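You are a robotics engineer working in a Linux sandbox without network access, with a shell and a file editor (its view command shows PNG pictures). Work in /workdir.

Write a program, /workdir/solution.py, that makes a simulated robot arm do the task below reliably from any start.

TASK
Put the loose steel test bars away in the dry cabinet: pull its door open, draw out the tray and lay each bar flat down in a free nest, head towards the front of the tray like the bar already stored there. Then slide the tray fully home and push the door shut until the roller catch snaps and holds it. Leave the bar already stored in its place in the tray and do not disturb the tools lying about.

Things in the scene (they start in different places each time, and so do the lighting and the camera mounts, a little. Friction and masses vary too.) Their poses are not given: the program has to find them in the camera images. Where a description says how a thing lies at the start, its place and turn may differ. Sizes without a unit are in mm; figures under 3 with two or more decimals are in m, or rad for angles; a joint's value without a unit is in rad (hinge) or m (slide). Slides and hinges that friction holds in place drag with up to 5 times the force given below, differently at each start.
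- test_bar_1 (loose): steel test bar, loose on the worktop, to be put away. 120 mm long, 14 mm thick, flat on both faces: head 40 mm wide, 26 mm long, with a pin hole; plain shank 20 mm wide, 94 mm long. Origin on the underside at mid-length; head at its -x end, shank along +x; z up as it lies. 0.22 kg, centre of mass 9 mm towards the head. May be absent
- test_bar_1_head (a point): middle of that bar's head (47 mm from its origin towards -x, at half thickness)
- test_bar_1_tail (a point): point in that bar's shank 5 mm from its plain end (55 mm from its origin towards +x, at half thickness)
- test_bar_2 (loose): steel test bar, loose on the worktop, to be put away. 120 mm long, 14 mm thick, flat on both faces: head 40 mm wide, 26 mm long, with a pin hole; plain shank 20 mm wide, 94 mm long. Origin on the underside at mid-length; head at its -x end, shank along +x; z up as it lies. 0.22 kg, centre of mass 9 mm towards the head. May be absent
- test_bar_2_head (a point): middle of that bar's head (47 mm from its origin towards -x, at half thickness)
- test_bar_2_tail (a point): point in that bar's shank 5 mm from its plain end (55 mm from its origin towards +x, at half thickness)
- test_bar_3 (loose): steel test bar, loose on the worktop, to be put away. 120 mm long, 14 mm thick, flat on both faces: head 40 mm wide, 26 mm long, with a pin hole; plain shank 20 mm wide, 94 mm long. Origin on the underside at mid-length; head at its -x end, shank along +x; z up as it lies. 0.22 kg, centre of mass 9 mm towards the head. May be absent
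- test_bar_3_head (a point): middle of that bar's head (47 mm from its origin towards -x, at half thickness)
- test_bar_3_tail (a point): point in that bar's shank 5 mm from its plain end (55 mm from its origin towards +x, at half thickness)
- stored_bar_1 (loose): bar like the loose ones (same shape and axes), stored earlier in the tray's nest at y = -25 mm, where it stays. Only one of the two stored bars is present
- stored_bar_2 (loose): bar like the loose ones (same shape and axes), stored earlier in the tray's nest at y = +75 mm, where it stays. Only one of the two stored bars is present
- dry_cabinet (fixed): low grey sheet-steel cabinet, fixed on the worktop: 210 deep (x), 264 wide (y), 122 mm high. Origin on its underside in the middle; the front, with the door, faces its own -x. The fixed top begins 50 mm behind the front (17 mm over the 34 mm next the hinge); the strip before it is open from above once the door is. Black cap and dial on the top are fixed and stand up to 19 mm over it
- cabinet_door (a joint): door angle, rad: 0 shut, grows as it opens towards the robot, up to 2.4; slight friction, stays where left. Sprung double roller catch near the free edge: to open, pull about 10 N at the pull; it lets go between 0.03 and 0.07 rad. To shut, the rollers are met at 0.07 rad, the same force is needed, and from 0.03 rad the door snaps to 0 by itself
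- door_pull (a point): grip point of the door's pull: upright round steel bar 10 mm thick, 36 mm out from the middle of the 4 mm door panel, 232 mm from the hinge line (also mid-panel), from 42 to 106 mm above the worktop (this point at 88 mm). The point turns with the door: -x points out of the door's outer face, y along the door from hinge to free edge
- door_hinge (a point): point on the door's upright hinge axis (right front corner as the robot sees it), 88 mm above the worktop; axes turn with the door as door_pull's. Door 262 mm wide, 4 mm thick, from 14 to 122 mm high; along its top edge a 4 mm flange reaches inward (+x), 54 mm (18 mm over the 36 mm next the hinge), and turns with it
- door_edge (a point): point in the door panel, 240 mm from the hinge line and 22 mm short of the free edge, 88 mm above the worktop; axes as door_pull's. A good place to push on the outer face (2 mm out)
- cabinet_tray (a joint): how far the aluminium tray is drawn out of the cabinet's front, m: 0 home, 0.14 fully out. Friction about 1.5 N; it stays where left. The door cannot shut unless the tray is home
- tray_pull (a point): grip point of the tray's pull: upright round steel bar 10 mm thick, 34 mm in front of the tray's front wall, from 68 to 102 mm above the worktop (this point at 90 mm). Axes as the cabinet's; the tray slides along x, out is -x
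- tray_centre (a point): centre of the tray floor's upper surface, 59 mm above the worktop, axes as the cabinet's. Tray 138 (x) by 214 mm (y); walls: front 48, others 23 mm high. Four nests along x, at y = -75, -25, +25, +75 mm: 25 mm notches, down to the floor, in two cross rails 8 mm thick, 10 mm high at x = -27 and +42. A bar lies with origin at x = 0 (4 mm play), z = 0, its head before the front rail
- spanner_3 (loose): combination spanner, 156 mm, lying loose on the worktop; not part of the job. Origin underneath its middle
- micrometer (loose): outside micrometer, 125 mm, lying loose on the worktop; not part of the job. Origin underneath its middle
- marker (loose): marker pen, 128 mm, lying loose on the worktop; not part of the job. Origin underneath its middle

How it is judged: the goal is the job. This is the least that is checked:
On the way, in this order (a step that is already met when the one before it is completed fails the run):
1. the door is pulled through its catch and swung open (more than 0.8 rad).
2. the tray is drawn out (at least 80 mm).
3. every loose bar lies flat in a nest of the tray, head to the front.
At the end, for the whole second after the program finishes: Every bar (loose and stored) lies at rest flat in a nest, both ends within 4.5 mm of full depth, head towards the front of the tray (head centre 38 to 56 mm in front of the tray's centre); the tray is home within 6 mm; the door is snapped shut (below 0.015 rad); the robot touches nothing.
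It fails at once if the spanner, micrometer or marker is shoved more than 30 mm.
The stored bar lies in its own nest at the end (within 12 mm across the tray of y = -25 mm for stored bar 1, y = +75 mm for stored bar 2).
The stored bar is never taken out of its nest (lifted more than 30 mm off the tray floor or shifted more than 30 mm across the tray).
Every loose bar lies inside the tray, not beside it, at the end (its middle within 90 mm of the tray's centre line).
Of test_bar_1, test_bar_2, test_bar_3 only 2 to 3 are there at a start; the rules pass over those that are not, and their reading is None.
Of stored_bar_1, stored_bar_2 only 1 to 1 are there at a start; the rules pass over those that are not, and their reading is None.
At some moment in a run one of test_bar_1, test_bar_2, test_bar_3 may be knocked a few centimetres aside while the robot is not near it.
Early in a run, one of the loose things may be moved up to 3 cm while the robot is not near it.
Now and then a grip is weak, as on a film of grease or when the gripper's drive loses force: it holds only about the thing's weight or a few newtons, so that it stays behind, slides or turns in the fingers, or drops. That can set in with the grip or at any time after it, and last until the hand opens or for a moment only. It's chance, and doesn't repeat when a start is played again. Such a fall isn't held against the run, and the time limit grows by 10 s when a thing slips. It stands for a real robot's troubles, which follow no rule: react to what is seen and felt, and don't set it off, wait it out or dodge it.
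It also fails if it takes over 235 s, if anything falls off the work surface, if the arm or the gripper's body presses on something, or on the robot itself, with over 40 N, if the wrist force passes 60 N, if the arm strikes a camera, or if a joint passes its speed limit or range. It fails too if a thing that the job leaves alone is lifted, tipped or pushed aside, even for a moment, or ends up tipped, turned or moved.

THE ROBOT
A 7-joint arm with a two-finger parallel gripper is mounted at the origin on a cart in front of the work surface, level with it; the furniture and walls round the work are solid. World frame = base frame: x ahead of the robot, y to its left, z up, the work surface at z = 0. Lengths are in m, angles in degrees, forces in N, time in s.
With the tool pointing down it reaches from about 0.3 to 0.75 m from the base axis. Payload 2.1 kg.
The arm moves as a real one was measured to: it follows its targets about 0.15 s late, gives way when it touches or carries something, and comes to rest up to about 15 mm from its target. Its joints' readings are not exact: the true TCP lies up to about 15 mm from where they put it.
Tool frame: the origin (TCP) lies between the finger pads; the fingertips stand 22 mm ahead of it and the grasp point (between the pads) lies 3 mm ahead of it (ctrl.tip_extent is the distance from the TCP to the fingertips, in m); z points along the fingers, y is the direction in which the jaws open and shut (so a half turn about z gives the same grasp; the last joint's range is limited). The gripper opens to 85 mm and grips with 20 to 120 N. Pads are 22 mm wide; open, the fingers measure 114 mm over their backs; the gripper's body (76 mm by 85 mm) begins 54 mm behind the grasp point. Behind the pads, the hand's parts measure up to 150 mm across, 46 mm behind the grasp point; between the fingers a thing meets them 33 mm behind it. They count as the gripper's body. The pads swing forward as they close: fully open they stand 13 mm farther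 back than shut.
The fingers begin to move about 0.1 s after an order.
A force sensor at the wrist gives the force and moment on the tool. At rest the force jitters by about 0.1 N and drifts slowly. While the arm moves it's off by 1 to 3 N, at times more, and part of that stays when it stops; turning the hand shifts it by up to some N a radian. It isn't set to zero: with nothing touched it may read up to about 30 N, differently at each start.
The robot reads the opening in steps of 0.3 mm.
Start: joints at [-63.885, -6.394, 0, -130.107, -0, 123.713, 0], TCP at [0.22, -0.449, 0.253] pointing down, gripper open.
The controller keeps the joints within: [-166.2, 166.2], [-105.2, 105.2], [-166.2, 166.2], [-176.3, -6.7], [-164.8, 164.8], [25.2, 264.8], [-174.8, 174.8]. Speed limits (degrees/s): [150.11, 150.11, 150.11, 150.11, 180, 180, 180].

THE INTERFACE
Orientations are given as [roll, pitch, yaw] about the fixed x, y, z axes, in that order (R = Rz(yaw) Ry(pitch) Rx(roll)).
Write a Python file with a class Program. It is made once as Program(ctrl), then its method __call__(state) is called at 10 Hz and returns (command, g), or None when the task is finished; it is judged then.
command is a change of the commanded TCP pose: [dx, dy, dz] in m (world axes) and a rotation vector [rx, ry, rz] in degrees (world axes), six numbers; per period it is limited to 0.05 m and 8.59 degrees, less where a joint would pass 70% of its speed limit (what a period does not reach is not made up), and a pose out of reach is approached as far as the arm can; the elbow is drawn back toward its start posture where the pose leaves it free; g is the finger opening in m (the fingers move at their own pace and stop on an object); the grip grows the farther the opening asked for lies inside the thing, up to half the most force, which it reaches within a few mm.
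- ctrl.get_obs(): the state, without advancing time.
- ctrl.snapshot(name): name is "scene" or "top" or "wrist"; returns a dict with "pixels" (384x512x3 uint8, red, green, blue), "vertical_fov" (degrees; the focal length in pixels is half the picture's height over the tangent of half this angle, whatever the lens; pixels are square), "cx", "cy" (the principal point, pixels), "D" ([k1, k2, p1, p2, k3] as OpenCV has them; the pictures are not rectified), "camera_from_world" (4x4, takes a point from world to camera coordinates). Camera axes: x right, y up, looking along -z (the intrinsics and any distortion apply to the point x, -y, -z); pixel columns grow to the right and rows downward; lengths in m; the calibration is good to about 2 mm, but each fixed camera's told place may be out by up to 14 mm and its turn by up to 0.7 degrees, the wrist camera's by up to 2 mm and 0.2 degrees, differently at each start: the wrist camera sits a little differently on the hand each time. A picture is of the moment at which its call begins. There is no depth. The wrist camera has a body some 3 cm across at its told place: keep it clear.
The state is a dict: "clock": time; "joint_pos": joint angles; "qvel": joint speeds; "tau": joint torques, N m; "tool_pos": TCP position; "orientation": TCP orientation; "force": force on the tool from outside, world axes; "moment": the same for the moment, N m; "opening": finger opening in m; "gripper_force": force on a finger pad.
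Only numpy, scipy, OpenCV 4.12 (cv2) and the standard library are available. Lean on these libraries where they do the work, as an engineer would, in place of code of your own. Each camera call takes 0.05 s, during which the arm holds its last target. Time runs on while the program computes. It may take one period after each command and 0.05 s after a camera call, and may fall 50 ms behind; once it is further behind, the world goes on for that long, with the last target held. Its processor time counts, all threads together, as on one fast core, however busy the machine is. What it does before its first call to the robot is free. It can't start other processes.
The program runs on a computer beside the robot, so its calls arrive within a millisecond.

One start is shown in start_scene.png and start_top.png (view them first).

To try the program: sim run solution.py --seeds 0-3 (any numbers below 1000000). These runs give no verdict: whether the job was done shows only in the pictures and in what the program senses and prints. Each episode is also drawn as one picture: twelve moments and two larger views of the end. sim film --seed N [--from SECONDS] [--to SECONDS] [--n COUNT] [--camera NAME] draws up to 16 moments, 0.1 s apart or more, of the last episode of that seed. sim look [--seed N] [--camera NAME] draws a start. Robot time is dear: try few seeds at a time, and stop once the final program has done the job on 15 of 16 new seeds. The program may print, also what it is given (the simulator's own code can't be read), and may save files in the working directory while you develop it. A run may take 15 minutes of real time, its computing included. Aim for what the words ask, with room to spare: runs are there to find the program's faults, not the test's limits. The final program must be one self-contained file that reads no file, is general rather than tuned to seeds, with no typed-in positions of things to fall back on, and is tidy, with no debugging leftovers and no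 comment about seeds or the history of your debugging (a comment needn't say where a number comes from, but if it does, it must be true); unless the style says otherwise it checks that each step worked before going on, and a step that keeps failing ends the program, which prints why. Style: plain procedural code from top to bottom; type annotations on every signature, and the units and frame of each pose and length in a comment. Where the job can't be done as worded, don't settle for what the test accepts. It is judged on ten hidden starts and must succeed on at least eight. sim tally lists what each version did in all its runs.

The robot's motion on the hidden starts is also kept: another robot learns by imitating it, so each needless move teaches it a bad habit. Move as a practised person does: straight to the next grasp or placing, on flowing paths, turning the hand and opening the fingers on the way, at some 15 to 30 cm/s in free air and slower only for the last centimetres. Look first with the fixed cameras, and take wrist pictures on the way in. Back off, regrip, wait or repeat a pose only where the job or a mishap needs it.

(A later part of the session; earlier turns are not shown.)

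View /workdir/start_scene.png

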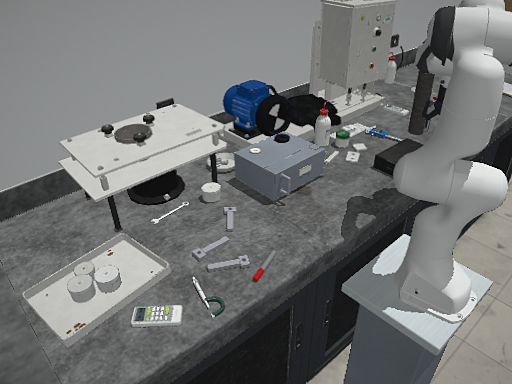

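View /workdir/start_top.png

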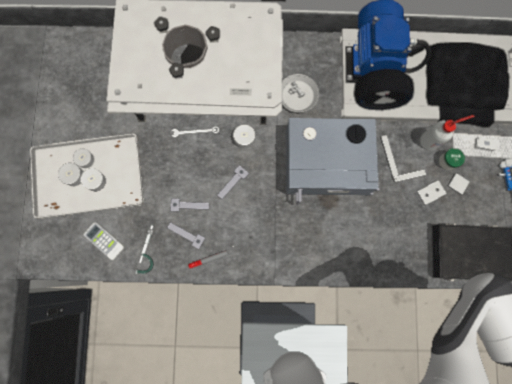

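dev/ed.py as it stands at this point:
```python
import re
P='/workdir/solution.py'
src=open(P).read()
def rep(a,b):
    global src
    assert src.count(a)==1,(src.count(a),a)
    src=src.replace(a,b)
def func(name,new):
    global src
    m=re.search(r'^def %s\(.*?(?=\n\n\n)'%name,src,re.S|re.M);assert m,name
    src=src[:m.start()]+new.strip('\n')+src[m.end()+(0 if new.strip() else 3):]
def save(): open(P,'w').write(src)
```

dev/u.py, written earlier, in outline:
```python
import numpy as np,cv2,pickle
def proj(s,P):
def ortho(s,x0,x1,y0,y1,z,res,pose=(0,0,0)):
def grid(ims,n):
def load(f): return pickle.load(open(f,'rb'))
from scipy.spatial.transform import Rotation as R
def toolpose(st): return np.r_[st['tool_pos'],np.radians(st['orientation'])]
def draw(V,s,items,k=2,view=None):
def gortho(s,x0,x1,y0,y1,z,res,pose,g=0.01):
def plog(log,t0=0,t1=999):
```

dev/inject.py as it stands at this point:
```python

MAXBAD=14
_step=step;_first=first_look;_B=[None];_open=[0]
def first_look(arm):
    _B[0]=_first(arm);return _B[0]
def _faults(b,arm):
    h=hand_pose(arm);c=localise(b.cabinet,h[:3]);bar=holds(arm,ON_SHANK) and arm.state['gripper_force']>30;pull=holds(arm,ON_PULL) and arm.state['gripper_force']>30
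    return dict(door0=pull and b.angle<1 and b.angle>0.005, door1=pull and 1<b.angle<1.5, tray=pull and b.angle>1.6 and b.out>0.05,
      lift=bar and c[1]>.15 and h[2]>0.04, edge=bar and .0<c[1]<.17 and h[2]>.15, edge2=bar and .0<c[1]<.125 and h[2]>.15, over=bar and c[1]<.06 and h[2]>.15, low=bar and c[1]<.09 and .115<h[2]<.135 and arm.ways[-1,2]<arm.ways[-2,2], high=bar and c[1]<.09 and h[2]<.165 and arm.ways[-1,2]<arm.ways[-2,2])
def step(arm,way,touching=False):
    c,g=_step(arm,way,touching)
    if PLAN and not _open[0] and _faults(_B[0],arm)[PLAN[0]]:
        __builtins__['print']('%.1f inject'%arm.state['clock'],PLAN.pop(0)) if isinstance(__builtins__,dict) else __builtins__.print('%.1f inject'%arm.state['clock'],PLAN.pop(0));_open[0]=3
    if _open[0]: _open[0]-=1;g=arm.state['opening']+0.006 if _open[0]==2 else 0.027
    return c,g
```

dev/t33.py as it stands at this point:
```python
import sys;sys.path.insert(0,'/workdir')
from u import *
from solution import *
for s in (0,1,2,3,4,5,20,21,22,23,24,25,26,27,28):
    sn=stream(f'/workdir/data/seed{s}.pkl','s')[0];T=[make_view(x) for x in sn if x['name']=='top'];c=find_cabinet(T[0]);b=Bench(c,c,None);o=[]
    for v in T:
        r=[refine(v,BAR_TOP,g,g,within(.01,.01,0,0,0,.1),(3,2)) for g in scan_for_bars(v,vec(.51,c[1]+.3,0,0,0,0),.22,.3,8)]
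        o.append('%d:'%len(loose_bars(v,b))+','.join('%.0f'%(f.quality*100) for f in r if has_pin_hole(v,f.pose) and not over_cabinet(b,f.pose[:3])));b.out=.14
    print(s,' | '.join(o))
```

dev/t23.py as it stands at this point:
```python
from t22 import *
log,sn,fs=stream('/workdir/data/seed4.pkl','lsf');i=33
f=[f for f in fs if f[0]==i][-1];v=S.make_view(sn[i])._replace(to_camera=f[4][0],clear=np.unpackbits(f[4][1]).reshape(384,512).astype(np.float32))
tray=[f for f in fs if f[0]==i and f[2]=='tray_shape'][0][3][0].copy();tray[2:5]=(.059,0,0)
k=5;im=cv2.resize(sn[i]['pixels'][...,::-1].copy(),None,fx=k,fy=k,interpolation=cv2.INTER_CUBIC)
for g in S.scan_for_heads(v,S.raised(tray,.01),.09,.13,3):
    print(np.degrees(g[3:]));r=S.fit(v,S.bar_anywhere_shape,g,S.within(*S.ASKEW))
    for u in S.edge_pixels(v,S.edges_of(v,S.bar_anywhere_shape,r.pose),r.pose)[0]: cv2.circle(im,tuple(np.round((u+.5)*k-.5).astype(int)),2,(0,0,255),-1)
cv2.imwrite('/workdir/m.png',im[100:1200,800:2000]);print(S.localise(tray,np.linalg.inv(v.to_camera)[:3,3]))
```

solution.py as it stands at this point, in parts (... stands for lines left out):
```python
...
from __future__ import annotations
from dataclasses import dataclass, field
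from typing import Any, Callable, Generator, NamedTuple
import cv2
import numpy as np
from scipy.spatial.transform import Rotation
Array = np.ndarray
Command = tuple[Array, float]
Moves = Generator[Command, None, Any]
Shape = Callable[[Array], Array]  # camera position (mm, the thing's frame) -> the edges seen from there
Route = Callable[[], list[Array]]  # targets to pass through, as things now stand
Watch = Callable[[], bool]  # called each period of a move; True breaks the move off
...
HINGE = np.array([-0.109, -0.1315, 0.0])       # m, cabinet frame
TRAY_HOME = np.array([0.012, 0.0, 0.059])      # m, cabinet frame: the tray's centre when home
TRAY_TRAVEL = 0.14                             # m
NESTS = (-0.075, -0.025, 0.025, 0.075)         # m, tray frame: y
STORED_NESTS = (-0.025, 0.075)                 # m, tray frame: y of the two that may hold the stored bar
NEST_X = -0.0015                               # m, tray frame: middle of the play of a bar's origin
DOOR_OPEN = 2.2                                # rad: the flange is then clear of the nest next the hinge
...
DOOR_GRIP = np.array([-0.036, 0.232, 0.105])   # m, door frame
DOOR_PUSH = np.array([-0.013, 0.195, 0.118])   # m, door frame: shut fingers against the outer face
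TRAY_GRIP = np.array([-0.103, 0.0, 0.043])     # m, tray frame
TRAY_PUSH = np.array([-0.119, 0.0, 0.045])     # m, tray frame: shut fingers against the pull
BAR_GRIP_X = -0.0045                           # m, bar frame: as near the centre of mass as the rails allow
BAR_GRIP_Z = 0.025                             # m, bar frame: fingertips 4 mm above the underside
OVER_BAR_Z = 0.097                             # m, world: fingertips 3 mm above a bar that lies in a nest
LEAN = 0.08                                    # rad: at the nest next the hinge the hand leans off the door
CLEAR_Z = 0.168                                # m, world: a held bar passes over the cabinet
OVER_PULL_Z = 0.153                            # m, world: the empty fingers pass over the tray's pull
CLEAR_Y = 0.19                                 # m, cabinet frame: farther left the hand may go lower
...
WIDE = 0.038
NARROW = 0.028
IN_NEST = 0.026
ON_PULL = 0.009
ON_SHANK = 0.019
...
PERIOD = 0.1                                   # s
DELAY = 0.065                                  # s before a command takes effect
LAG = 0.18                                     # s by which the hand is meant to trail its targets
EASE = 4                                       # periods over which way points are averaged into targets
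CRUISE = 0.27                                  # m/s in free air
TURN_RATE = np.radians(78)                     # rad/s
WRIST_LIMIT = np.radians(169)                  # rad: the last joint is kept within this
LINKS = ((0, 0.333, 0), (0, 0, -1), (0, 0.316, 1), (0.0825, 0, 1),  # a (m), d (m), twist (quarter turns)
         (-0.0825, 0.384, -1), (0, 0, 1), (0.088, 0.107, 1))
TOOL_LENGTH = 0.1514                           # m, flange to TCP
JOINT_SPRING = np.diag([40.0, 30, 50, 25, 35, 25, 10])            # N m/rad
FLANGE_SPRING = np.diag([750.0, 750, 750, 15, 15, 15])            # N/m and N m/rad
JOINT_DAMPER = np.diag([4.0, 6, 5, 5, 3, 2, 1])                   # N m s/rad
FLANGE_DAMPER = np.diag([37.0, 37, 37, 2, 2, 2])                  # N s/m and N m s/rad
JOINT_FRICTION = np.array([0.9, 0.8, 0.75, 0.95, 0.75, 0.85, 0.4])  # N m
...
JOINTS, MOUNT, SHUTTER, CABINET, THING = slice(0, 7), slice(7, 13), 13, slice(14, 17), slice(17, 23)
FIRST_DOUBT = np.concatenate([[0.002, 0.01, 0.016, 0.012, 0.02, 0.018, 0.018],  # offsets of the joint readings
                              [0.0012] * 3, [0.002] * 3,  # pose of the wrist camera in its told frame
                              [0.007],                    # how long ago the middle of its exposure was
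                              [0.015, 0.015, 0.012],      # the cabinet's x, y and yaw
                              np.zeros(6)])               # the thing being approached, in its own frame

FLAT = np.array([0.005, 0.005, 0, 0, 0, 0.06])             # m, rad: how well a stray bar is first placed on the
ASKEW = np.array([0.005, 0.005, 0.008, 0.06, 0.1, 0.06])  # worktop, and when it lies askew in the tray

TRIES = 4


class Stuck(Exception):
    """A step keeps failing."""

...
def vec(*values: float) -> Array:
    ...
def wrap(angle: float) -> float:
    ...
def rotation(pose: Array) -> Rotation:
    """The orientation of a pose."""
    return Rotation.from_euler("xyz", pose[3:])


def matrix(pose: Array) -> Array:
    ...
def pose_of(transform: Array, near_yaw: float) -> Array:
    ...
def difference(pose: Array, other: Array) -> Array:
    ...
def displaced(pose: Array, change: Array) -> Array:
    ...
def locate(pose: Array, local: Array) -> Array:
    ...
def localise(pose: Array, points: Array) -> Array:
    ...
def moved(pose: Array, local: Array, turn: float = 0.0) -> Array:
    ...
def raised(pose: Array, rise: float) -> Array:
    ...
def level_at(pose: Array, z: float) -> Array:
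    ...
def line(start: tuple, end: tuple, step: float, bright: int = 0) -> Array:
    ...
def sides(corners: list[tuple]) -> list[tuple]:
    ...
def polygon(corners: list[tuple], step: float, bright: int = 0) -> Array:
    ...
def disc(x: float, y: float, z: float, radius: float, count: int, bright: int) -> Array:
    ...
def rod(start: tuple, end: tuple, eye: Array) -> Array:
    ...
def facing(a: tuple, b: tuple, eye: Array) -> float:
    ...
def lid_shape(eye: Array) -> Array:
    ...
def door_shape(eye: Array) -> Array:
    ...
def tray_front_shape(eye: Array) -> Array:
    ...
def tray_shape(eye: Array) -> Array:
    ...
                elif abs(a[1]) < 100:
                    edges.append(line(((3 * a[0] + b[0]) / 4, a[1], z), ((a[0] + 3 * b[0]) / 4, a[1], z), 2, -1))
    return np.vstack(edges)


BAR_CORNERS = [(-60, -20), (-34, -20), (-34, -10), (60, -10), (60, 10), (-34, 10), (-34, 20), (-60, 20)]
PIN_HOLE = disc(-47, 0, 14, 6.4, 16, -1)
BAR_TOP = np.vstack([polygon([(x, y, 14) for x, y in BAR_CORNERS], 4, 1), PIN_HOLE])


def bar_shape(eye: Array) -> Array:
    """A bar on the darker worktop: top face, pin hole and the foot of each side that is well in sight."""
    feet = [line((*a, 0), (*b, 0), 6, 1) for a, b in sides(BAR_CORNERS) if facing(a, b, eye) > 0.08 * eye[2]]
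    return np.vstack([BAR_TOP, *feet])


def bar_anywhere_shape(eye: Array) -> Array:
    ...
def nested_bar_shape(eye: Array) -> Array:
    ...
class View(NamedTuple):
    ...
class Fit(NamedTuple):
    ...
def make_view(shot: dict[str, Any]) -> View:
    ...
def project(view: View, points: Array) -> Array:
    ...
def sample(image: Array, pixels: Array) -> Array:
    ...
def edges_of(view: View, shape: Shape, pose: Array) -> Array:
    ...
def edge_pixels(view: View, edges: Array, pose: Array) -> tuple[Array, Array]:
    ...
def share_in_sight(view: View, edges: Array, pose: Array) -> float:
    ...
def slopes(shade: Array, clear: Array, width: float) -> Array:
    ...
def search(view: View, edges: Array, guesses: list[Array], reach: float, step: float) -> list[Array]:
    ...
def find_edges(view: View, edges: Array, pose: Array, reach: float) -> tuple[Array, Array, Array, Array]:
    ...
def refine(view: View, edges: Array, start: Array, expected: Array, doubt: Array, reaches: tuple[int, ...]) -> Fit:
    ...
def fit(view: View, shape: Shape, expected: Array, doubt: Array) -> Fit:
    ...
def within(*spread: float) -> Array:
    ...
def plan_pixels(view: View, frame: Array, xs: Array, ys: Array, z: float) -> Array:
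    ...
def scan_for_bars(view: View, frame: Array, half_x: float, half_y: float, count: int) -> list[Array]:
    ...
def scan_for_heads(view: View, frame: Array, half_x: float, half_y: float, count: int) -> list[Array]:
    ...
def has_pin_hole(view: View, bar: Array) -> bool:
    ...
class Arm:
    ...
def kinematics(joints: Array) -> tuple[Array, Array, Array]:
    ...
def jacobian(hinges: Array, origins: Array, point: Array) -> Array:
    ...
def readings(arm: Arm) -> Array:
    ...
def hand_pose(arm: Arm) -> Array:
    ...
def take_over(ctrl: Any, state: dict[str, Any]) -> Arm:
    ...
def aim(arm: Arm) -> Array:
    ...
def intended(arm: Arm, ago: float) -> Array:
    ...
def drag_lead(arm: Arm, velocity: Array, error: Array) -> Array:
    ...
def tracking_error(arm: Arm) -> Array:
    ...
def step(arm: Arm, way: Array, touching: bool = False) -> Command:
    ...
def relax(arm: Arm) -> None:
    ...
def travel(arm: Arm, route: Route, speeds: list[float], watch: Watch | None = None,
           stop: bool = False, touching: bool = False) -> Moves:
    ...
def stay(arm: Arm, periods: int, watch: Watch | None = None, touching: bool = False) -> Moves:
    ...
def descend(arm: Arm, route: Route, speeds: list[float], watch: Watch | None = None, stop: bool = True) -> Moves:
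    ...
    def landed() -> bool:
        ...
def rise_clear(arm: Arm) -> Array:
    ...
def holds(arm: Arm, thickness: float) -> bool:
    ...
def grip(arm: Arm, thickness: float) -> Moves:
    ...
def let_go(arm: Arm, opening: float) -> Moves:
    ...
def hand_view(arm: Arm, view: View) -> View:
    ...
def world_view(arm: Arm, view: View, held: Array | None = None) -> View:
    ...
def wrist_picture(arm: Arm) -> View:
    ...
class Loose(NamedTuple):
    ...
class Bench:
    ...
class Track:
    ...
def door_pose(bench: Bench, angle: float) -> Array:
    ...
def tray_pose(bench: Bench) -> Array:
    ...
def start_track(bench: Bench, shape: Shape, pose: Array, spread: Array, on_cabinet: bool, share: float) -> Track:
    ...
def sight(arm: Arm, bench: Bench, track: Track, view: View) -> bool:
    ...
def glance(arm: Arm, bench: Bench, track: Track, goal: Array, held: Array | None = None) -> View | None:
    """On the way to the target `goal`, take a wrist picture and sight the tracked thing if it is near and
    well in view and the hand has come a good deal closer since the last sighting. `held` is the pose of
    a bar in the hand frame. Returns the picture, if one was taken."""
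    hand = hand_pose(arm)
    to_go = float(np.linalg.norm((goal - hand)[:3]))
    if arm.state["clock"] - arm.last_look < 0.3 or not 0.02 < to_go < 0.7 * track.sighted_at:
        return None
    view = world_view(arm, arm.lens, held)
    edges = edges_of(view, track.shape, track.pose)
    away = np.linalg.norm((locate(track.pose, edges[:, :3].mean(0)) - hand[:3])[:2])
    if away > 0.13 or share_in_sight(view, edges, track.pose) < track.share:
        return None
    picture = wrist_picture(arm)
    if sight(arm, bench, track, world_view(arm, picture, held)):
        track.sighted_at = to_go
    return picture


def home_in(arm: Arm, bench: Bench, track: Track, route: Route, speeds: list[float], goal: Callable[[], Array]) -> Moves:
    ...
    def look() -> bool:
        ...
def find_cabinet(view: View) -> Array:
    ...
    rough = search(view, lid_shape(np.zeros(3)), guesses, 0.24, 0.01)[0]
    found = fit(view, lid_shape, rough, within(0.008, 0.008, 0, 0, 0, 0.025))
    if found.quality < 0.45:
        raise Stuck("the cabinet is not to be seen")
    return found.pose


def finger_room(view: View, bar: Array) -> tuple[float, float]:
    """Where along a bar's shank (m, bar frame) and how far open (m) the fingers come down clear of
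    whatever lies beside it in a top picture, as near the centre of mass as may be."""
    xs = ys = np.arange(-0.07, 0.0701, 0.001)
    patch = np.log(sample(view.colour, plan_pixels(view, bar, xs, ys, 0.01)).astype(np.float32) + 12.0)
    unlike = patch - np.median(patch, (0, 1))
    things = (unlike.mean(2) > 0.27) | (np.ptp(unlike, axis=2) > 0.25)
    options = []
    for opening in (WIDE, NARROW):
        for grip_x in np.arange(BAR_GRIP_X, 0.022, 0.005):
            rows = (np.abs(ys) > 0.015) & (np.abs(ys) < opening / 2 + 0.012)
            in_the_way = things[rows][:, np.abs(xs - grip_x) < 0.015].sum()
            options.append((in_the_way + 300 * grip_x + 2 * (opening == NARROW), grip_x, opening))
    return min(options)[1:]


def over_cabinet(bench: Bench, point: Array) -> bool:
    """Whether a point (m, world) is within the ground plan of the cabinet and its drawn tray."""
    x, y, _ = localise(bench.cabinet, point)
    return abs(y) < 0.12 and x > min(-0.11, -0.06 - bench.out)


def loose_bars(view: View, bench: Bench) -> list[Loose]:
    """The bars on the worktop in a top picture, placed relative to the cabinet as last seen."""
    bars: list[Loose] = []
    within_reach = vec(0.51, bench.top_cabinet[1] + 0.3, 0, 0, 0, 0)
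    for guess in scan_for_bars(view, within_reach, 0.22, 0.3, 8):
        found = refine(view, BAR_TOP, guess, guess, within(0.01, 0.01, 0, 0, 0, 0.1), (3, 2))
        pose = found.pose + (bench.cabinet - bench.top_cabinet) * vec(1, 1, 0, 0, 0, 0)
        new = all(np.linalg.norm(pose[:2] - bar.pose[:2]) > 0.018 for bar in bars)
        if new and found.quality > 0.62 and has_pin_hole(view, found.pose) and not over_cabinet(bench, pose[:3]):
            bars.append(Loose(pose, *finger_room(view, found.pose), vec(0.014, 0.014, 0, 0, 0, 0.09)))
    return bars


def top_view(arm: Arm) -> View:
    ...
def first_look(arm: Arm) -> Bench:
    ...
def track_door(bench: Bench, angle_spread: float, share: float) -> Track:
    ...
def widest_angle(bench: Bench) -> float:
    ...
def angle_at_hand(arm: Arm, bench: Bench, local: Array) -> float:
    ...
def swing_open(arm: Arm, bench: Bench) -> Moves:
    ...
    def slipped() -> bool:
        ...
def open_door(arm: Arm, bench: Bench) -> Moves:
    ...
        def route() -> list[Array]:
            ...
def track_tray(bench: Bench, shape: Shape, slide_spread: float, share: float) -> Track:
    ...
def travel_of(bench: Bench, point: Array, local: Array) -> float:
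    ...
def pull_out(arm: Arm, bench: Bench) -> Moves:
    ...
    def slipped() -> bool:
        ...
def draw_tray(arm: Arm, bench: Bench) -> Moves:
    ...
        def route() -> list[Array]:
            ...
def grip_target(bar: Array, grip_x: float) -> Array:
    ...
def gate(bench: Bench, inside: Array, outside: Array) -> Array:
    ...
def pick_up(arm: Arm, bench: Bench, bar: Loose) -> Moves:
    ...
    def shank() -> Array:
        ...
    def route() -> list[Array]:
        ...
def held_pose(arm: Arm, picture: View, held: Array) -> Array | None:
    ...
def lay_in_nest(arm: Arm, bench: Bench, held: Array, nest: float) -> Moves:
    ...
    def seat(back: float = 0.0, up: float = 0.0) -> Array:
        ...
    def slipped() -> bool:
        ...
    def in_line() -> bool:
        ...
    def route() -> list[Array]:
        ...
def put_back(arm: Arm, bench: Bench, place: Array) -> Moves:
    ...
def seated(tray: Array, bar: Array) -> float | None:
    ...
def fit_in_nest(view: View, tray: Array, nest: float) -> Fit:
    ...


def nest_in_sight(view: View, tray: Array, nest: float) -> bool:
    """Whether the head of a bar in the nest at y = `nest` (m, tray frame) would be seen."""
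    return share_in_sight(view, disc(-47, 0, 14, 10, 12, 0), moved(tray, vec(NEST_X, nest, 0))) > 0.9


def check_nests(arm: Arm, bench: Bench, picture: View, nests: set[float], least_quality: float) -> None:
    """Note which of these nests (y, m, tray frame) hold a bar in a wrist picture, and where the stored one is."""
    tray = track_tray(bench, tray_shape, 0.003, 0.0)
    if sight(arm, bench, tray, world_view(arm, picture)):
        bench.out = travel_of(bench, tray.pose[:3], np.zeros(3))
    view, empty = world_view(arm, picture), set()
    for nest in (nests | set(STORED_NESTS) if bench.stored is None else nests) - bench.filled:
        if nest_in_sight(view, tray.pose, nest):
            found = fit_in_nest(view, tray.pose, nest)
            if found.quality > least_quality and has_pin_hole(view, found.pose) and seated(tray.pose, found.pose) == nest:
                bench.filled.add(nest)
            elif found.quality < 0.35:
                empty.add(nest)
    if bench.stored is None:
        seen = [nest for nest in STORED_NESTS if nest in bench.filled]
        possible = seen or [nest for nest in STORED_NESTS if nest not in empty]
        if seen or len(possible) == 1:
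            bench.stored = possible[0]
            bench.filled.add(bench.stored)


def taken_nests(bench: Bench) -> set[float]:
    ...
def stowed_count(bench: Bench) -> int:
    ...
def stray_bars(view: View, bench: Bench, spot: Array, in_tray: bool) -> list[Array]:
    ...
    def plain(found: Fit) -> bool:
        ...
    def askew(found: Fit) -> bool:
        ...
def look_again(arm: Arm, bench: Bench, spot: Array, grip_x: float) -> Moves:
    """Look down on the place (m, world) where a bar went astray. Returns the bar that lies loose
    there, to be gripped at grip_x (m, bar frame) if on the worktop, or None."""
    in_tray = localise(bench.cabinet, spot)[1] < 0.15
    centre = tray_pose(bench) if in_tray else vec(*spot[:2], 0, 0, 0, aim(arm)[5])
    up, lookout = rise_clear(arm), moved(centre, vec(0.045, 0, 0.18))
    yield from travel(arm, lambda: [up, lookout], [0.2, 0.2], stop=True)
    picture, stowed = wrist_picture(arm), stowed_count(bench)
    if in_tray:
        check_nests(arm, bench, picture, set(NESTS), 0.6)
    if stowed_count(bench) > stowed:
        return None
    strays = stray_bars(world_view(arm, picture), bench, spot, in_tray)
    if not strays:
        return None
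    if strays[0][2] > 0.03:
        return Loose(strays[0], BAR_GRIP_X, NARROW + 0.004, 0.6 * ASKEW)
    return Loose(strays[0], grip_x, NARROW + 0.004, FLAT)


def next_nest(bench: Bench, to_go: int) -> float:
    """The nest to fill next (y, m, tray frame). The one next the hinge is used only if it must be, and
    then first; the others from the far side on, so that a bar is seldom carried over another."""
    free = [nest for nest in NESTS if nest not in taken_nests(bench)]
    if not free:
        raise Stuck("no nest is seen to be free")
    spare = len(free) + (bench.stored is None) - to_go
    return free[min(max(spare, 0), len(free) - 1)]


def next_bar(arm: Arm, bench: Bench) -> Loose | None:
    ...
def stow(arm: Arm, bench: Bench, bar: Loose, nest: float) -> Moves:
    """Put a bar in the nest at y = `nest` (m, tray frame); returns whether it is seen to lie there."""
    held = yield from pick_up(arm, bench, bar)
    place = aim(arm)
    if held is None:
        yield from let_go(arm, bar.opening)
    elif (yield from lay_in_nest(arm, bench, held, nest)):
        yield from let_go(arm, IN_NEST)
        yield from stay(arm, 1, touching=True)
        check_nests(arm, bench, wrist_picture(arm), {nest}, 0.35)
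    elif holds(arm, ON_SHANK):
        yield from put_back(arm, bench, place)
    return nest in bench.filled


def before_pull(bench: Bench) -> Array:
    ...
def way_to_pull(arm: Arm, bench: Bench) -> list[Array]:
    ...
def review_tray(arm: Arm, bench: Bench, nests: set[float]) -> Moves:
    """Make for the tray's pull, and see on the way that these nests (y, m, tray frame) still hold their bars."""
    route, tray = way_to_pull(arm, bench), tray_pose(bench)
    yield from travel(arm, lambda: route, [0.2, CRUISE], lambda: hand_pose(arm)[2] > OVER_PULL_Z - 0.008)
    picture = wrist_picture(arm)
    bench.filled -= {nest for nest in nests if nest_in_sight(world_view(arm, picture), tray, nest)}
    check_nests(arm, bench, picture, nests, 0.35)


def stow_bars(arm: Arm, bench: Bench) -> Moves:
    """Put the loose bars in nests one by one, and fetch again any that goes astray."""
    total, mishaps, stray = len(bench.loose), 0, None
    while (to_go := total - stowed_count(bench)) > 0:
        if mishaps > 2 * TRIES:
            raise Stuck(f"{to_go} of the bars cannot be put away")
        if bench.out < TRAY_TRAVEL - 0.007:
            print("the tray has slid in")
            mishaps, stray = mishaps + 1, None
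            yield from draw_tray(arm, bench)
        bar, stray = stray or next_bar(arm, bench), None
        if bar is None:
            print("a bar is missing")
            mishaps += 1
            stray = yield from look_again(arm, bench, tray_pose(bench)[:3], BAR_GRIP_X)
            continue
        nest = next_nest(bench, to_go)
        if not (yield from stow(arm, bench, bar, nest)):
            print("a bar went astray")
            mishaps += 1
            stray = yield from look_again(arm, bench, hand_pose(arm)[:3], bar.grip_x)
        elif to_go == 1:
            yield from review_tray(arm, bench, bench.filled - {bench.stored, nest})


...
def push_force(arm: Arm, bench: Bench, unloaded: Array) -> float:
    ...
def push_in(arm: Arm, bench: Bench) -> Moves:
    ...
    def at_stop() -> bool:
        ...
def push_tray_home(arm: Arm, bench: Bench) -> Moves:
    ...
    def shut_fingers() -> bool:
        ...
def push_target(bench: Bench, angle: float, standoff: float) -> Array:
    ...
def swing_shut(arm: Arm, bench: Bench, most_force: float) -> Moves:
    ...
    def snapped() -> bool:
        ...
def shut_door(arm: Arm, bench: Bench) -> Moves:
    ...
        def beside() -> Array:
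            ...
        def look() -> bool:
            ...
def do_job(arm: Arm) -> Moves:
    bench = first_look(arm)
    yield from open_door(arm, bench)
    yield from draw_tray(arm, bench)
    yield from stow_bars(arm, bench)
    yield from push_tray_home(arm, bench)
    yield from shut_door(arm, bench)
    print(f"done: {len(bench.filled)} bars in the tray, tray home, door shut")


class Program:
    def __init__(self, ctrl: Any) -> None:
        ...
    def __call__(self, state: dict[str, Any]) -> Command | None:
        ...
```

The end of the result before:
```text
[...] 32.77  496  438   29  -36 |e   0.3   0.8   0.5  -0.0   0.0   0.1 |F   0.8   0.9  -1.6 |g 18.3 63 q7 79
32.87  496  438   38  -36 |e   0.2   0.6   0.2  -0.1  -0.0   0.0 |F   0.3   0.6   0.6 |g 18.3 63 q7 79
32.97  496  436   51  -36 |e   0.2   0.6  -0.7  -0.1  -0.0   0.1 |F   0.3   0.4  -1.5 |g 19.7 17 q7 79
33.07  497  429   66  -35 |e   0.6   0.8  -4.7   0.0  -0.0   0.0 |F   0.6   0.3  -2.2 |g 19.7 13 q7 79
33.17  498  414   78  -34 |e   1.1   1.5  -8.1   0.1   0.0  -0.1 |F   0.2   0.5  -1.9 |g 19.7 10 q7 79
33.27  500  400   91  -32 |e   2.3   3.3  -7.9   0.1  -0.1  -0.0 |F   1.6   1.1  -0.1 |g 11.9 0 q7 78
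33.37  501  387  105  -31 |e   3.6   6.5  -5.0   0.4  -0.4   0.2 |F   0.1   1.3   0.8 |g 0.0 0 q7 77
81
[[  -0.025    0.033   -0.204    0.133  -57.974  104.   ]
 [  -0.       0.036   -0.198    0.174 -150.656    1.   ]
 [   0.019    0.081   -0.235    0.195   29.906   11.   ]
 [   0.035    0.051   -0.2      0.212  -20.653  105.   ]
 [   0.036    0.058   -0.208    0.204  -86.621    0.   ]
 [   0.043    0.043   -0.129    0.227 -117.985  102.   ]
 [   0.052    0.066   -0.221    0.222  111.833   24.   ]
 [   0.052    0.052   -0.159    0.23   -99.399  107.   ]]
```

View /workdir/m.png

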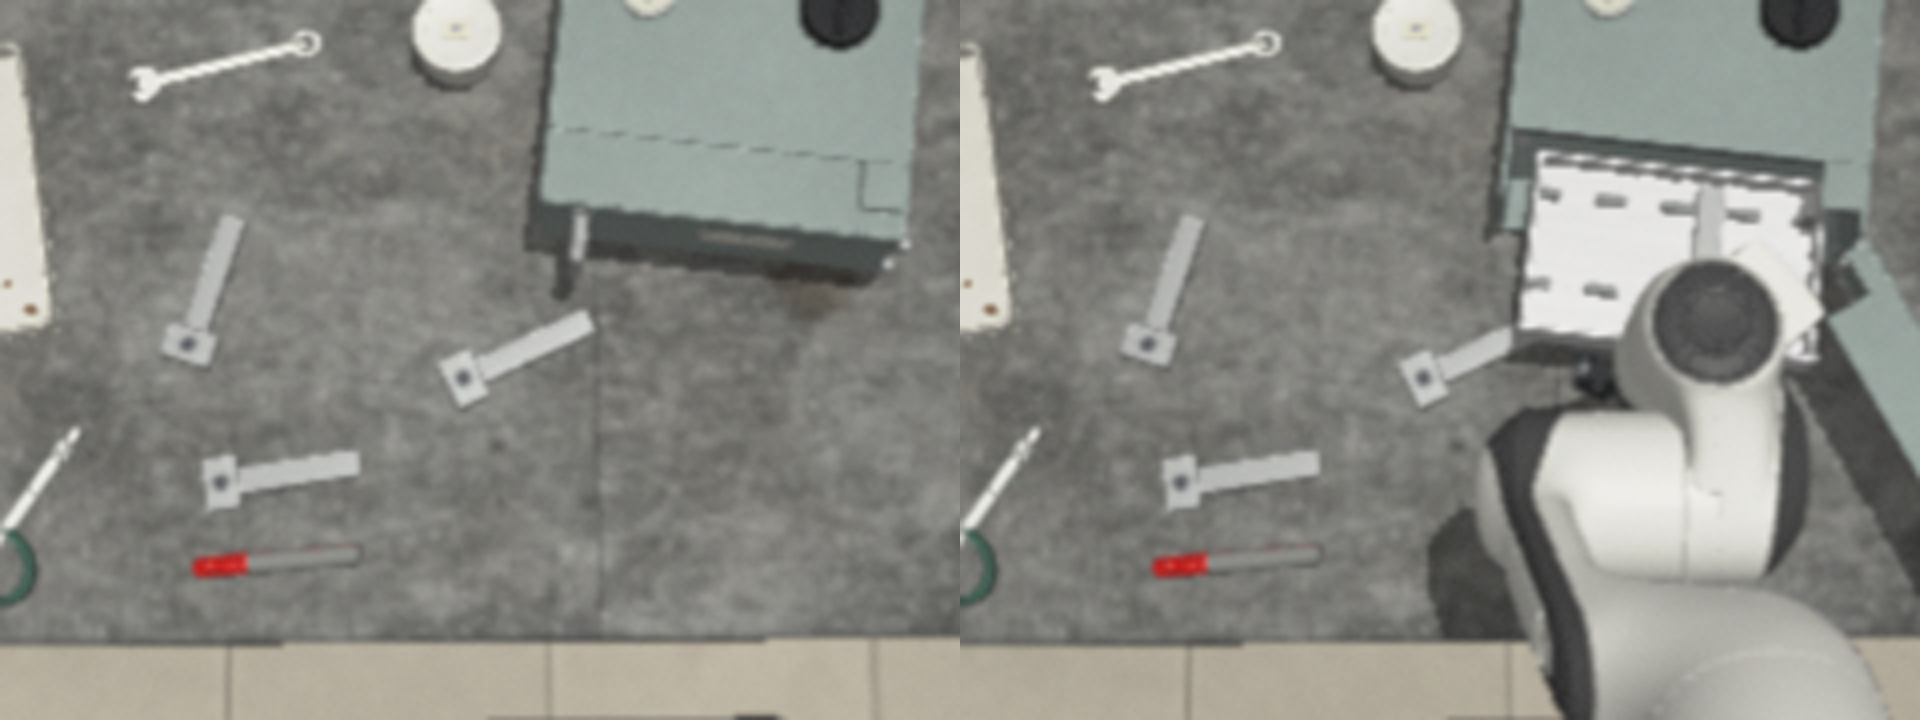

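```bash
cd /workdir/dev && cat > e40.py <<'E'
from ed import *
rep('''BAR_TOP = np.vstack([polygon([(x, y, 14) for x, y in BAR_CORNERS], 4, 1), PIN_HOLE])
''','''BAR_TOP = np.vstack([polygon([(x, y, 14) for x, y in BAR_CORNERS], 4, 1), PIN_HOLE])
HAND_PLAN = np.vstack([polygon([(-x, -y, 0), (x, -y, 0), (x, y, 0), (-x, y, 0)], 5)
                       for x, y in ((38, 43), (20, 69))])  # the gripper's body and its finger links, from above
''')
rep('''def finger_room(''','''def contrast(view: View, bar: Array, cells: Array) -> Array:
    """How much each colour (its logarithm) differs from the worktop's round a bar's pose in a top
    picture, on a square grid with these coordinates (m, bar frame)."""
    patch = np.log(sample(view.colour, plan_pixels(view, bar, cells, cells, 0.01)).astype(np.float32) + 12.0)
    return patch - np.median(patch, (0, 1))


def finger_room(''')
rep('''    patch = np.log(sample(view.colour, plan_pixels(view, bar, xs, ys, 0.01)).astype(np.float32) + 12.0)
    unlike = patch - np.median(patch, (0, 1))
''','''    unlike = contrast(view, bar, xs)
''')
rep('''def loose_bars(''','''def top_error(bench: Bench) -> Array:
    """What to add (m, world) to a pose from the top camera, going by where the cabinet has proved to be."""
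    return (bench.cabinet - bench.top_cabinet) * vec(1, 1, 0, 0, 0, 0)


def loose_bars(''')
rep("found.pose + (bench.cabinet - bench.top_cabinet) * vec(1, 1, 0, 0, 0, 0)","found.pose + top_error(bench)")
func('first_look','')
rep('''    bench = first_look(arm)
    yield from open_door(arm, bench)
''','''    cabinet = find_cabinet(top_view(arm))
    bench = Bench(cabinet, cabinet, within(*FIRST_DOUBT))
    yield from open_door(arm, bench)
    bench.loose = loose_bars(top_view(arm), bench)
    if not bench.loose:
        raise Stuck("no loose bar is to be seen")
    for number, bar in enumerate(bench.loose):
        if crowded(bench, bar):
            bench.loose[number] = yield from move_aside(arm, bench, bar)
''')
rep('''def check_nests(arm: Arm, bench: Bench, picture: View, nests: set[float], least_quality: float) -> None:
    """Note which of these nests (y, m, tray frame) hold a bar in a wrist picture, and where the stored one is."""
    tray = track_tray(bench, tray_shape, 0.003, 0.0)
    if sight(arm, bench, tray, world_view(arm, picture)):
        bench.out = travel_of(bench, tray.pose[:3], np.zeros(3))
    view, empty = world_view(arm, picture), set()
''','''def sight_tray(arm: Arm, bench: Bench, picture: View, slide_spread: float) -> bool:
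    """Note how far out the tray is in a wrist picture, within about `slide_spread` (m) of what is
    thought. Returns whether it was found."""
    tray = track_tray(bench, tray_shape, slide_spread, 0.0)
    found = sight(arm, bench, tray, world_view(arm, picture))
    bench.out = travel_of(bench, tray.pose[:3], np.zeros(3))
    return found


def check_nests(arm: Arm, bench: Bench, picture: View, nests: set[float], least_quality: float) -> None:
    """Note which of these nests (y, m, tray frame) hold a bar in a wrist picture, and where the stored one is."""
    view, tray, empty = world_view(arm, picture), tray_pose(bench), set()
''')
rep('''        if nest_in_sight(view, tray.pose, nest):
            found = fit_in_nest(view, tray.pose, nest)
            if found.quality > least_quality and has_pin_hole(view, found.pose) and seated(tray.pose, found.pose) == nest:''','''        if nest_in_sight(view, tray, nest):
            found = fit_in_nest(view, tray, nest)
            if found.quality > least_quality and has_pin_hole(view, found.pose) and seated(tray, found.pose) == nest:''')
rep('''        check_nests(arm, bench, wrist_picture(arm), {nest}, 0.35)
''','''        picture = wrist_picture(arm)
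        sight_tray(arm, bench, picture, 0.003)
        check_nests(arm, bench, picture, {nest}, 0.35)
''')
rep('''    picture = wrist_picture(arm)
    bench.filled -=''','''    picture = wrist_picture(arm)
    sight_tray(arm, bench, picture, 0.003)
    bench.filled -=''')
rep("in_tray = localise(bench.cabinet, spot)[1] < 0.15","in_tray = localise(bench.cabinet, spot)[1] < 0.15 and bench.out > 0.01")
rep('''    if in_tray:
        check_nests(arm, bench, picture, set(NESTS), 0.6)
''','''    in_tray = in_tray and sight_tray(arm, bench, picture, 0.02)
    if in_tray:
        check_nests(arm, bench, picture, set(NESTS), 0.6)
''')
rep('''def next_nest(''','''def clearance(bench: Bench, bar: Array, grip_x: float, out: float) -> float:
    """How far (m), in plan, a bar (pose) and the hand that grips it at grip_x (m, bar frame) stay from
    the cabinet and from the tray when that is drawn `out` (m)."""
    outline = np.vstack([BAR_TOP[:, :3], HAND_PLAN[:, :3] + vec(grip_x, 0, 0)])
    x, y, _ = localise(bench.cabinet, locate(bar, outline)).T
    return float(min(np.maximum(-0.105 - x, y - 0.132).min(), np.maximum(TRAY_HOME[0] - 0.069 - out - x, y - 0.107).min()))


def crowded(bench: Bench, bar: Loose) -> bool:
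    """Whether a bar on the worktop lies too near the drawn tray to be lifted straight up."""
    return bar.pose[2] < 0.03 and clearance(bench, bar.pose, bar.grip_x, TRAY_TRAVEL) < 0.004


def carried_to(pose: Array, spot: Array) -> Array:
    """The pose taken to above or below `spot` (m, world) and turned with the arm, the last joint still."""
    return vec(*spot[:2], *pose[2:5], pose[5] + np.arctan2(spot[1], spot[0]) - np.arctan2(pose[1], pose[0]))


def clear_spot(view: View, bench: Bench, bar: Array) -> Array:
    """The nearest place (m, world) for a bar (pose) that is well clear of the drawn tray and where a
    top picture shows bare worktop."""
    cells = np.arange(-60, 61) * 0.004  # m, bar frame
    things = np.abs(contrast(view, bar - top_error(bench), cells)).max(2) > 0.35
    things[np.ix_(np.abs(cells) < 0.03, np.abs(cells) < 0.07)] = False  # the bar itself
    clutter = cv2.boxFilter(things.astype(np.float32), -1, (41, 25), normalize=False)
    steps = range(20, 101, 4)
    for _, x, y in sorted((clutter[j, i] + 150 * np.hypot(cells[i], cells[j]), cells[i], cells[j]) for i in steps for j in steps):
        spot = locate(bar, vec(x, y, 0))
        if 0.45 < np.hypot(*spot[:2]) < 0.65 and clearance(bench, carried_to(bar, spot), BAR_GRIP_X, TRAY_TRAVEL) > 0.025:
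            return spot
    raise Stuck("there is no room to move a bar away from the tray")


def move_aside(arm: Arm, bench: Bench, bar: Loose) -> Moves:
    """With the tray home, carry a crowded bar to a clear spot nearby. Returns the bar as it then lies."""
    print("a bar lies too near the tray: moving it aside")
    spot = clear_spot(top_view(arm), bench, bar.pose)
    for _ in range(TRIES):
        grip_x = max((bar.grip_x, -0.021, 0.02, 0.045), key=lambda x: min(clearance(bench, bar.pose, x, 0.0), 0.008))
        place = carried_to(bar.pose, spot)
        if (yield from pick_up(arm, bench, bar._replace(grip_x=grip_x))) is not None:
            start, goal = aim(arm), aim(arm) + place - bar.pose
            yield from travel(arm, lambda: [raised(start, 0.04), raised(goal, 0.04)], [0.18, 0.2])
            yield from descend(arm, lambda: [goal], [0.1], lambda: not holds(arm, ON_SHANK))
        carried = holds(arm, ON_SHANK)
        yield from let_go(arm, bar.opening)
        if carried:
            return Loose(place, BAR_GRIP_X, WIDE, ROUGH)
        print("the bar was not carried aside")
        bar = (yield from look_again(arm, bench, hand_pose(arm)[:3], bar.grip_x)) or bar
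        if not crowded(bench, bar):
            return bar
    raise Stuck("a bar cannot be moved away from the tray")


def next_nest(''')
rep("*finger_room(view, found.pose), vec(0.014, 0.014, 0, 0, 0, 0.09)))","*finger_room(view, found.pose), ROUGH))")
rep('''FLAT = np.array([0.005, 0.005, 0, 0, 0, 0.06])             # m, rad: how well a stray bar is first placed on the
ASKEW = np.array([0.005, 0.005, 0.008, 0.06, 0.1, 0.06])  # worktop, and when it lies askew in the tray
''','''# How far out a bar's pose may be before the hand makes for it (m, rad; bar frame)
ROUGH = np.array([0.014, 0.014, 0, 0, 0, 0.09])           # from the top camera
FLAT = np.array([0.005, 0.005, 0, 0, 0, 0.06])            # from the wrist, on the worktop
ASKEW = np.array([0.005, 0.005, 0.008, 0.06, 0.1, 0.06])  # from the wrist, astray in the tray
''')
rep('''            continue
        nest = next_nest(bench, to_go)
''','''            continue
        if crowded(bench, bar):
            yield from push_tray_home(arm, bench)
            bar = yield from move_aside(arm, bench, bar)
            yield from draw_tray(arm, bench)
        nest = next_nest(bench, to_go)
''')
rep('''    for _, x, y in sorted((clutter[j, i] + 150 * np.hypot(cells[i], cells[j]), cells[i], cells[j]) for i in steps for j in steps):
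''','''    options = [(clutter[j, i] + 150 * np.hypot(cells[i], cells[j]), cells[i], cells[j]) for i in steps for j in steps]
    for _, x, y in sorted(options):
''')
rep('''    return float(min(np.maximum(-0.105 - x, y - 0.132).min(), np.maximum(TRAY_HOME[0] - 0.069 - out - x, y - 0.107).min()))''',
'''    from_cabinet, from_tray = np.maximum(-0.105 - x, y - 0.132), np.maximum(TRAY_HOME[0] - 0.069 - out - x, y - 0.107)
    return float(min(from_cabinet.min(), from_tray.min()))''')
rep('''    return Rotation.from_euler("xyz", pose[3:])
''','''    return Rotation.from_euler("xyz", pose[3:])
''')
save()
E
python3 e40.py; sed -i 's/^_step=step;_first=first_look;_B=\[None\];_open=\[0\]/_step=step;_first=open_door;_B=[None];_open=[0]/; s/^def first_look(arm):/def open_door(arm,b):/; s/    _B\[0\]=_first(arm);return _B\[0\]/    _B[0]=b;return _first(arm,b)/; s/lift=bar and/side=bar and b.out>.1 and c[1]<.245 and h[2]>.1, lift=bar and/' inject.py
cat > t35.py <<'E'
import sys;sys.path.insert(0,'/workdir')
from u import *
from solution import *
import time
ims=[]
for s in (104,1,105,0,102,107,24,21):
    v=make_view(stream(f'/workdir/data/seed{s}.pkl','s')[0][1]);c=find_cabinet(v);b=Bench(c,c,None)
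    l=min(loose_bars(v,b),key=lambda l:clearance(b,l.pose,l.grip_x,.14));t=time.time();sp=clear_spot(v,b,l.pose);print(s,crowded(b,l),(sp-l.pose[:3]).round(3),round(time.time()-t,3))
    im=cv2.resize(v.colour[...,::-1],None,fx=3,fy=3)
    for u in project(v,locate(carried_to(l.pose,sp),BAR_TOP[:,:3])): cv2.circle(im,tuple((u*3+1).astype(int)),1,(0,0,255),-1)
    ims.append(im[330:850,400:1000])
cv2.imwrite('/workdir/m.png',grid(ims,4))
E
python3 t35.py
```

View /workdir/m.png

```text
104 True [ 0.009  0.057 -0.   ] 0.008
1 False [0. 0. 0.] 0.006
105 False [0. 0. 0.] 0.006
0 True [-0.011  0.03   0.   ] 0.005
102 False [0. 0. 0.] 0.005
107 False [0. 0. 0.] 0.006
24 False [0. 0. 0.] 0.004
21 False [-0.022  0.004 -0.   ] 0.006
```

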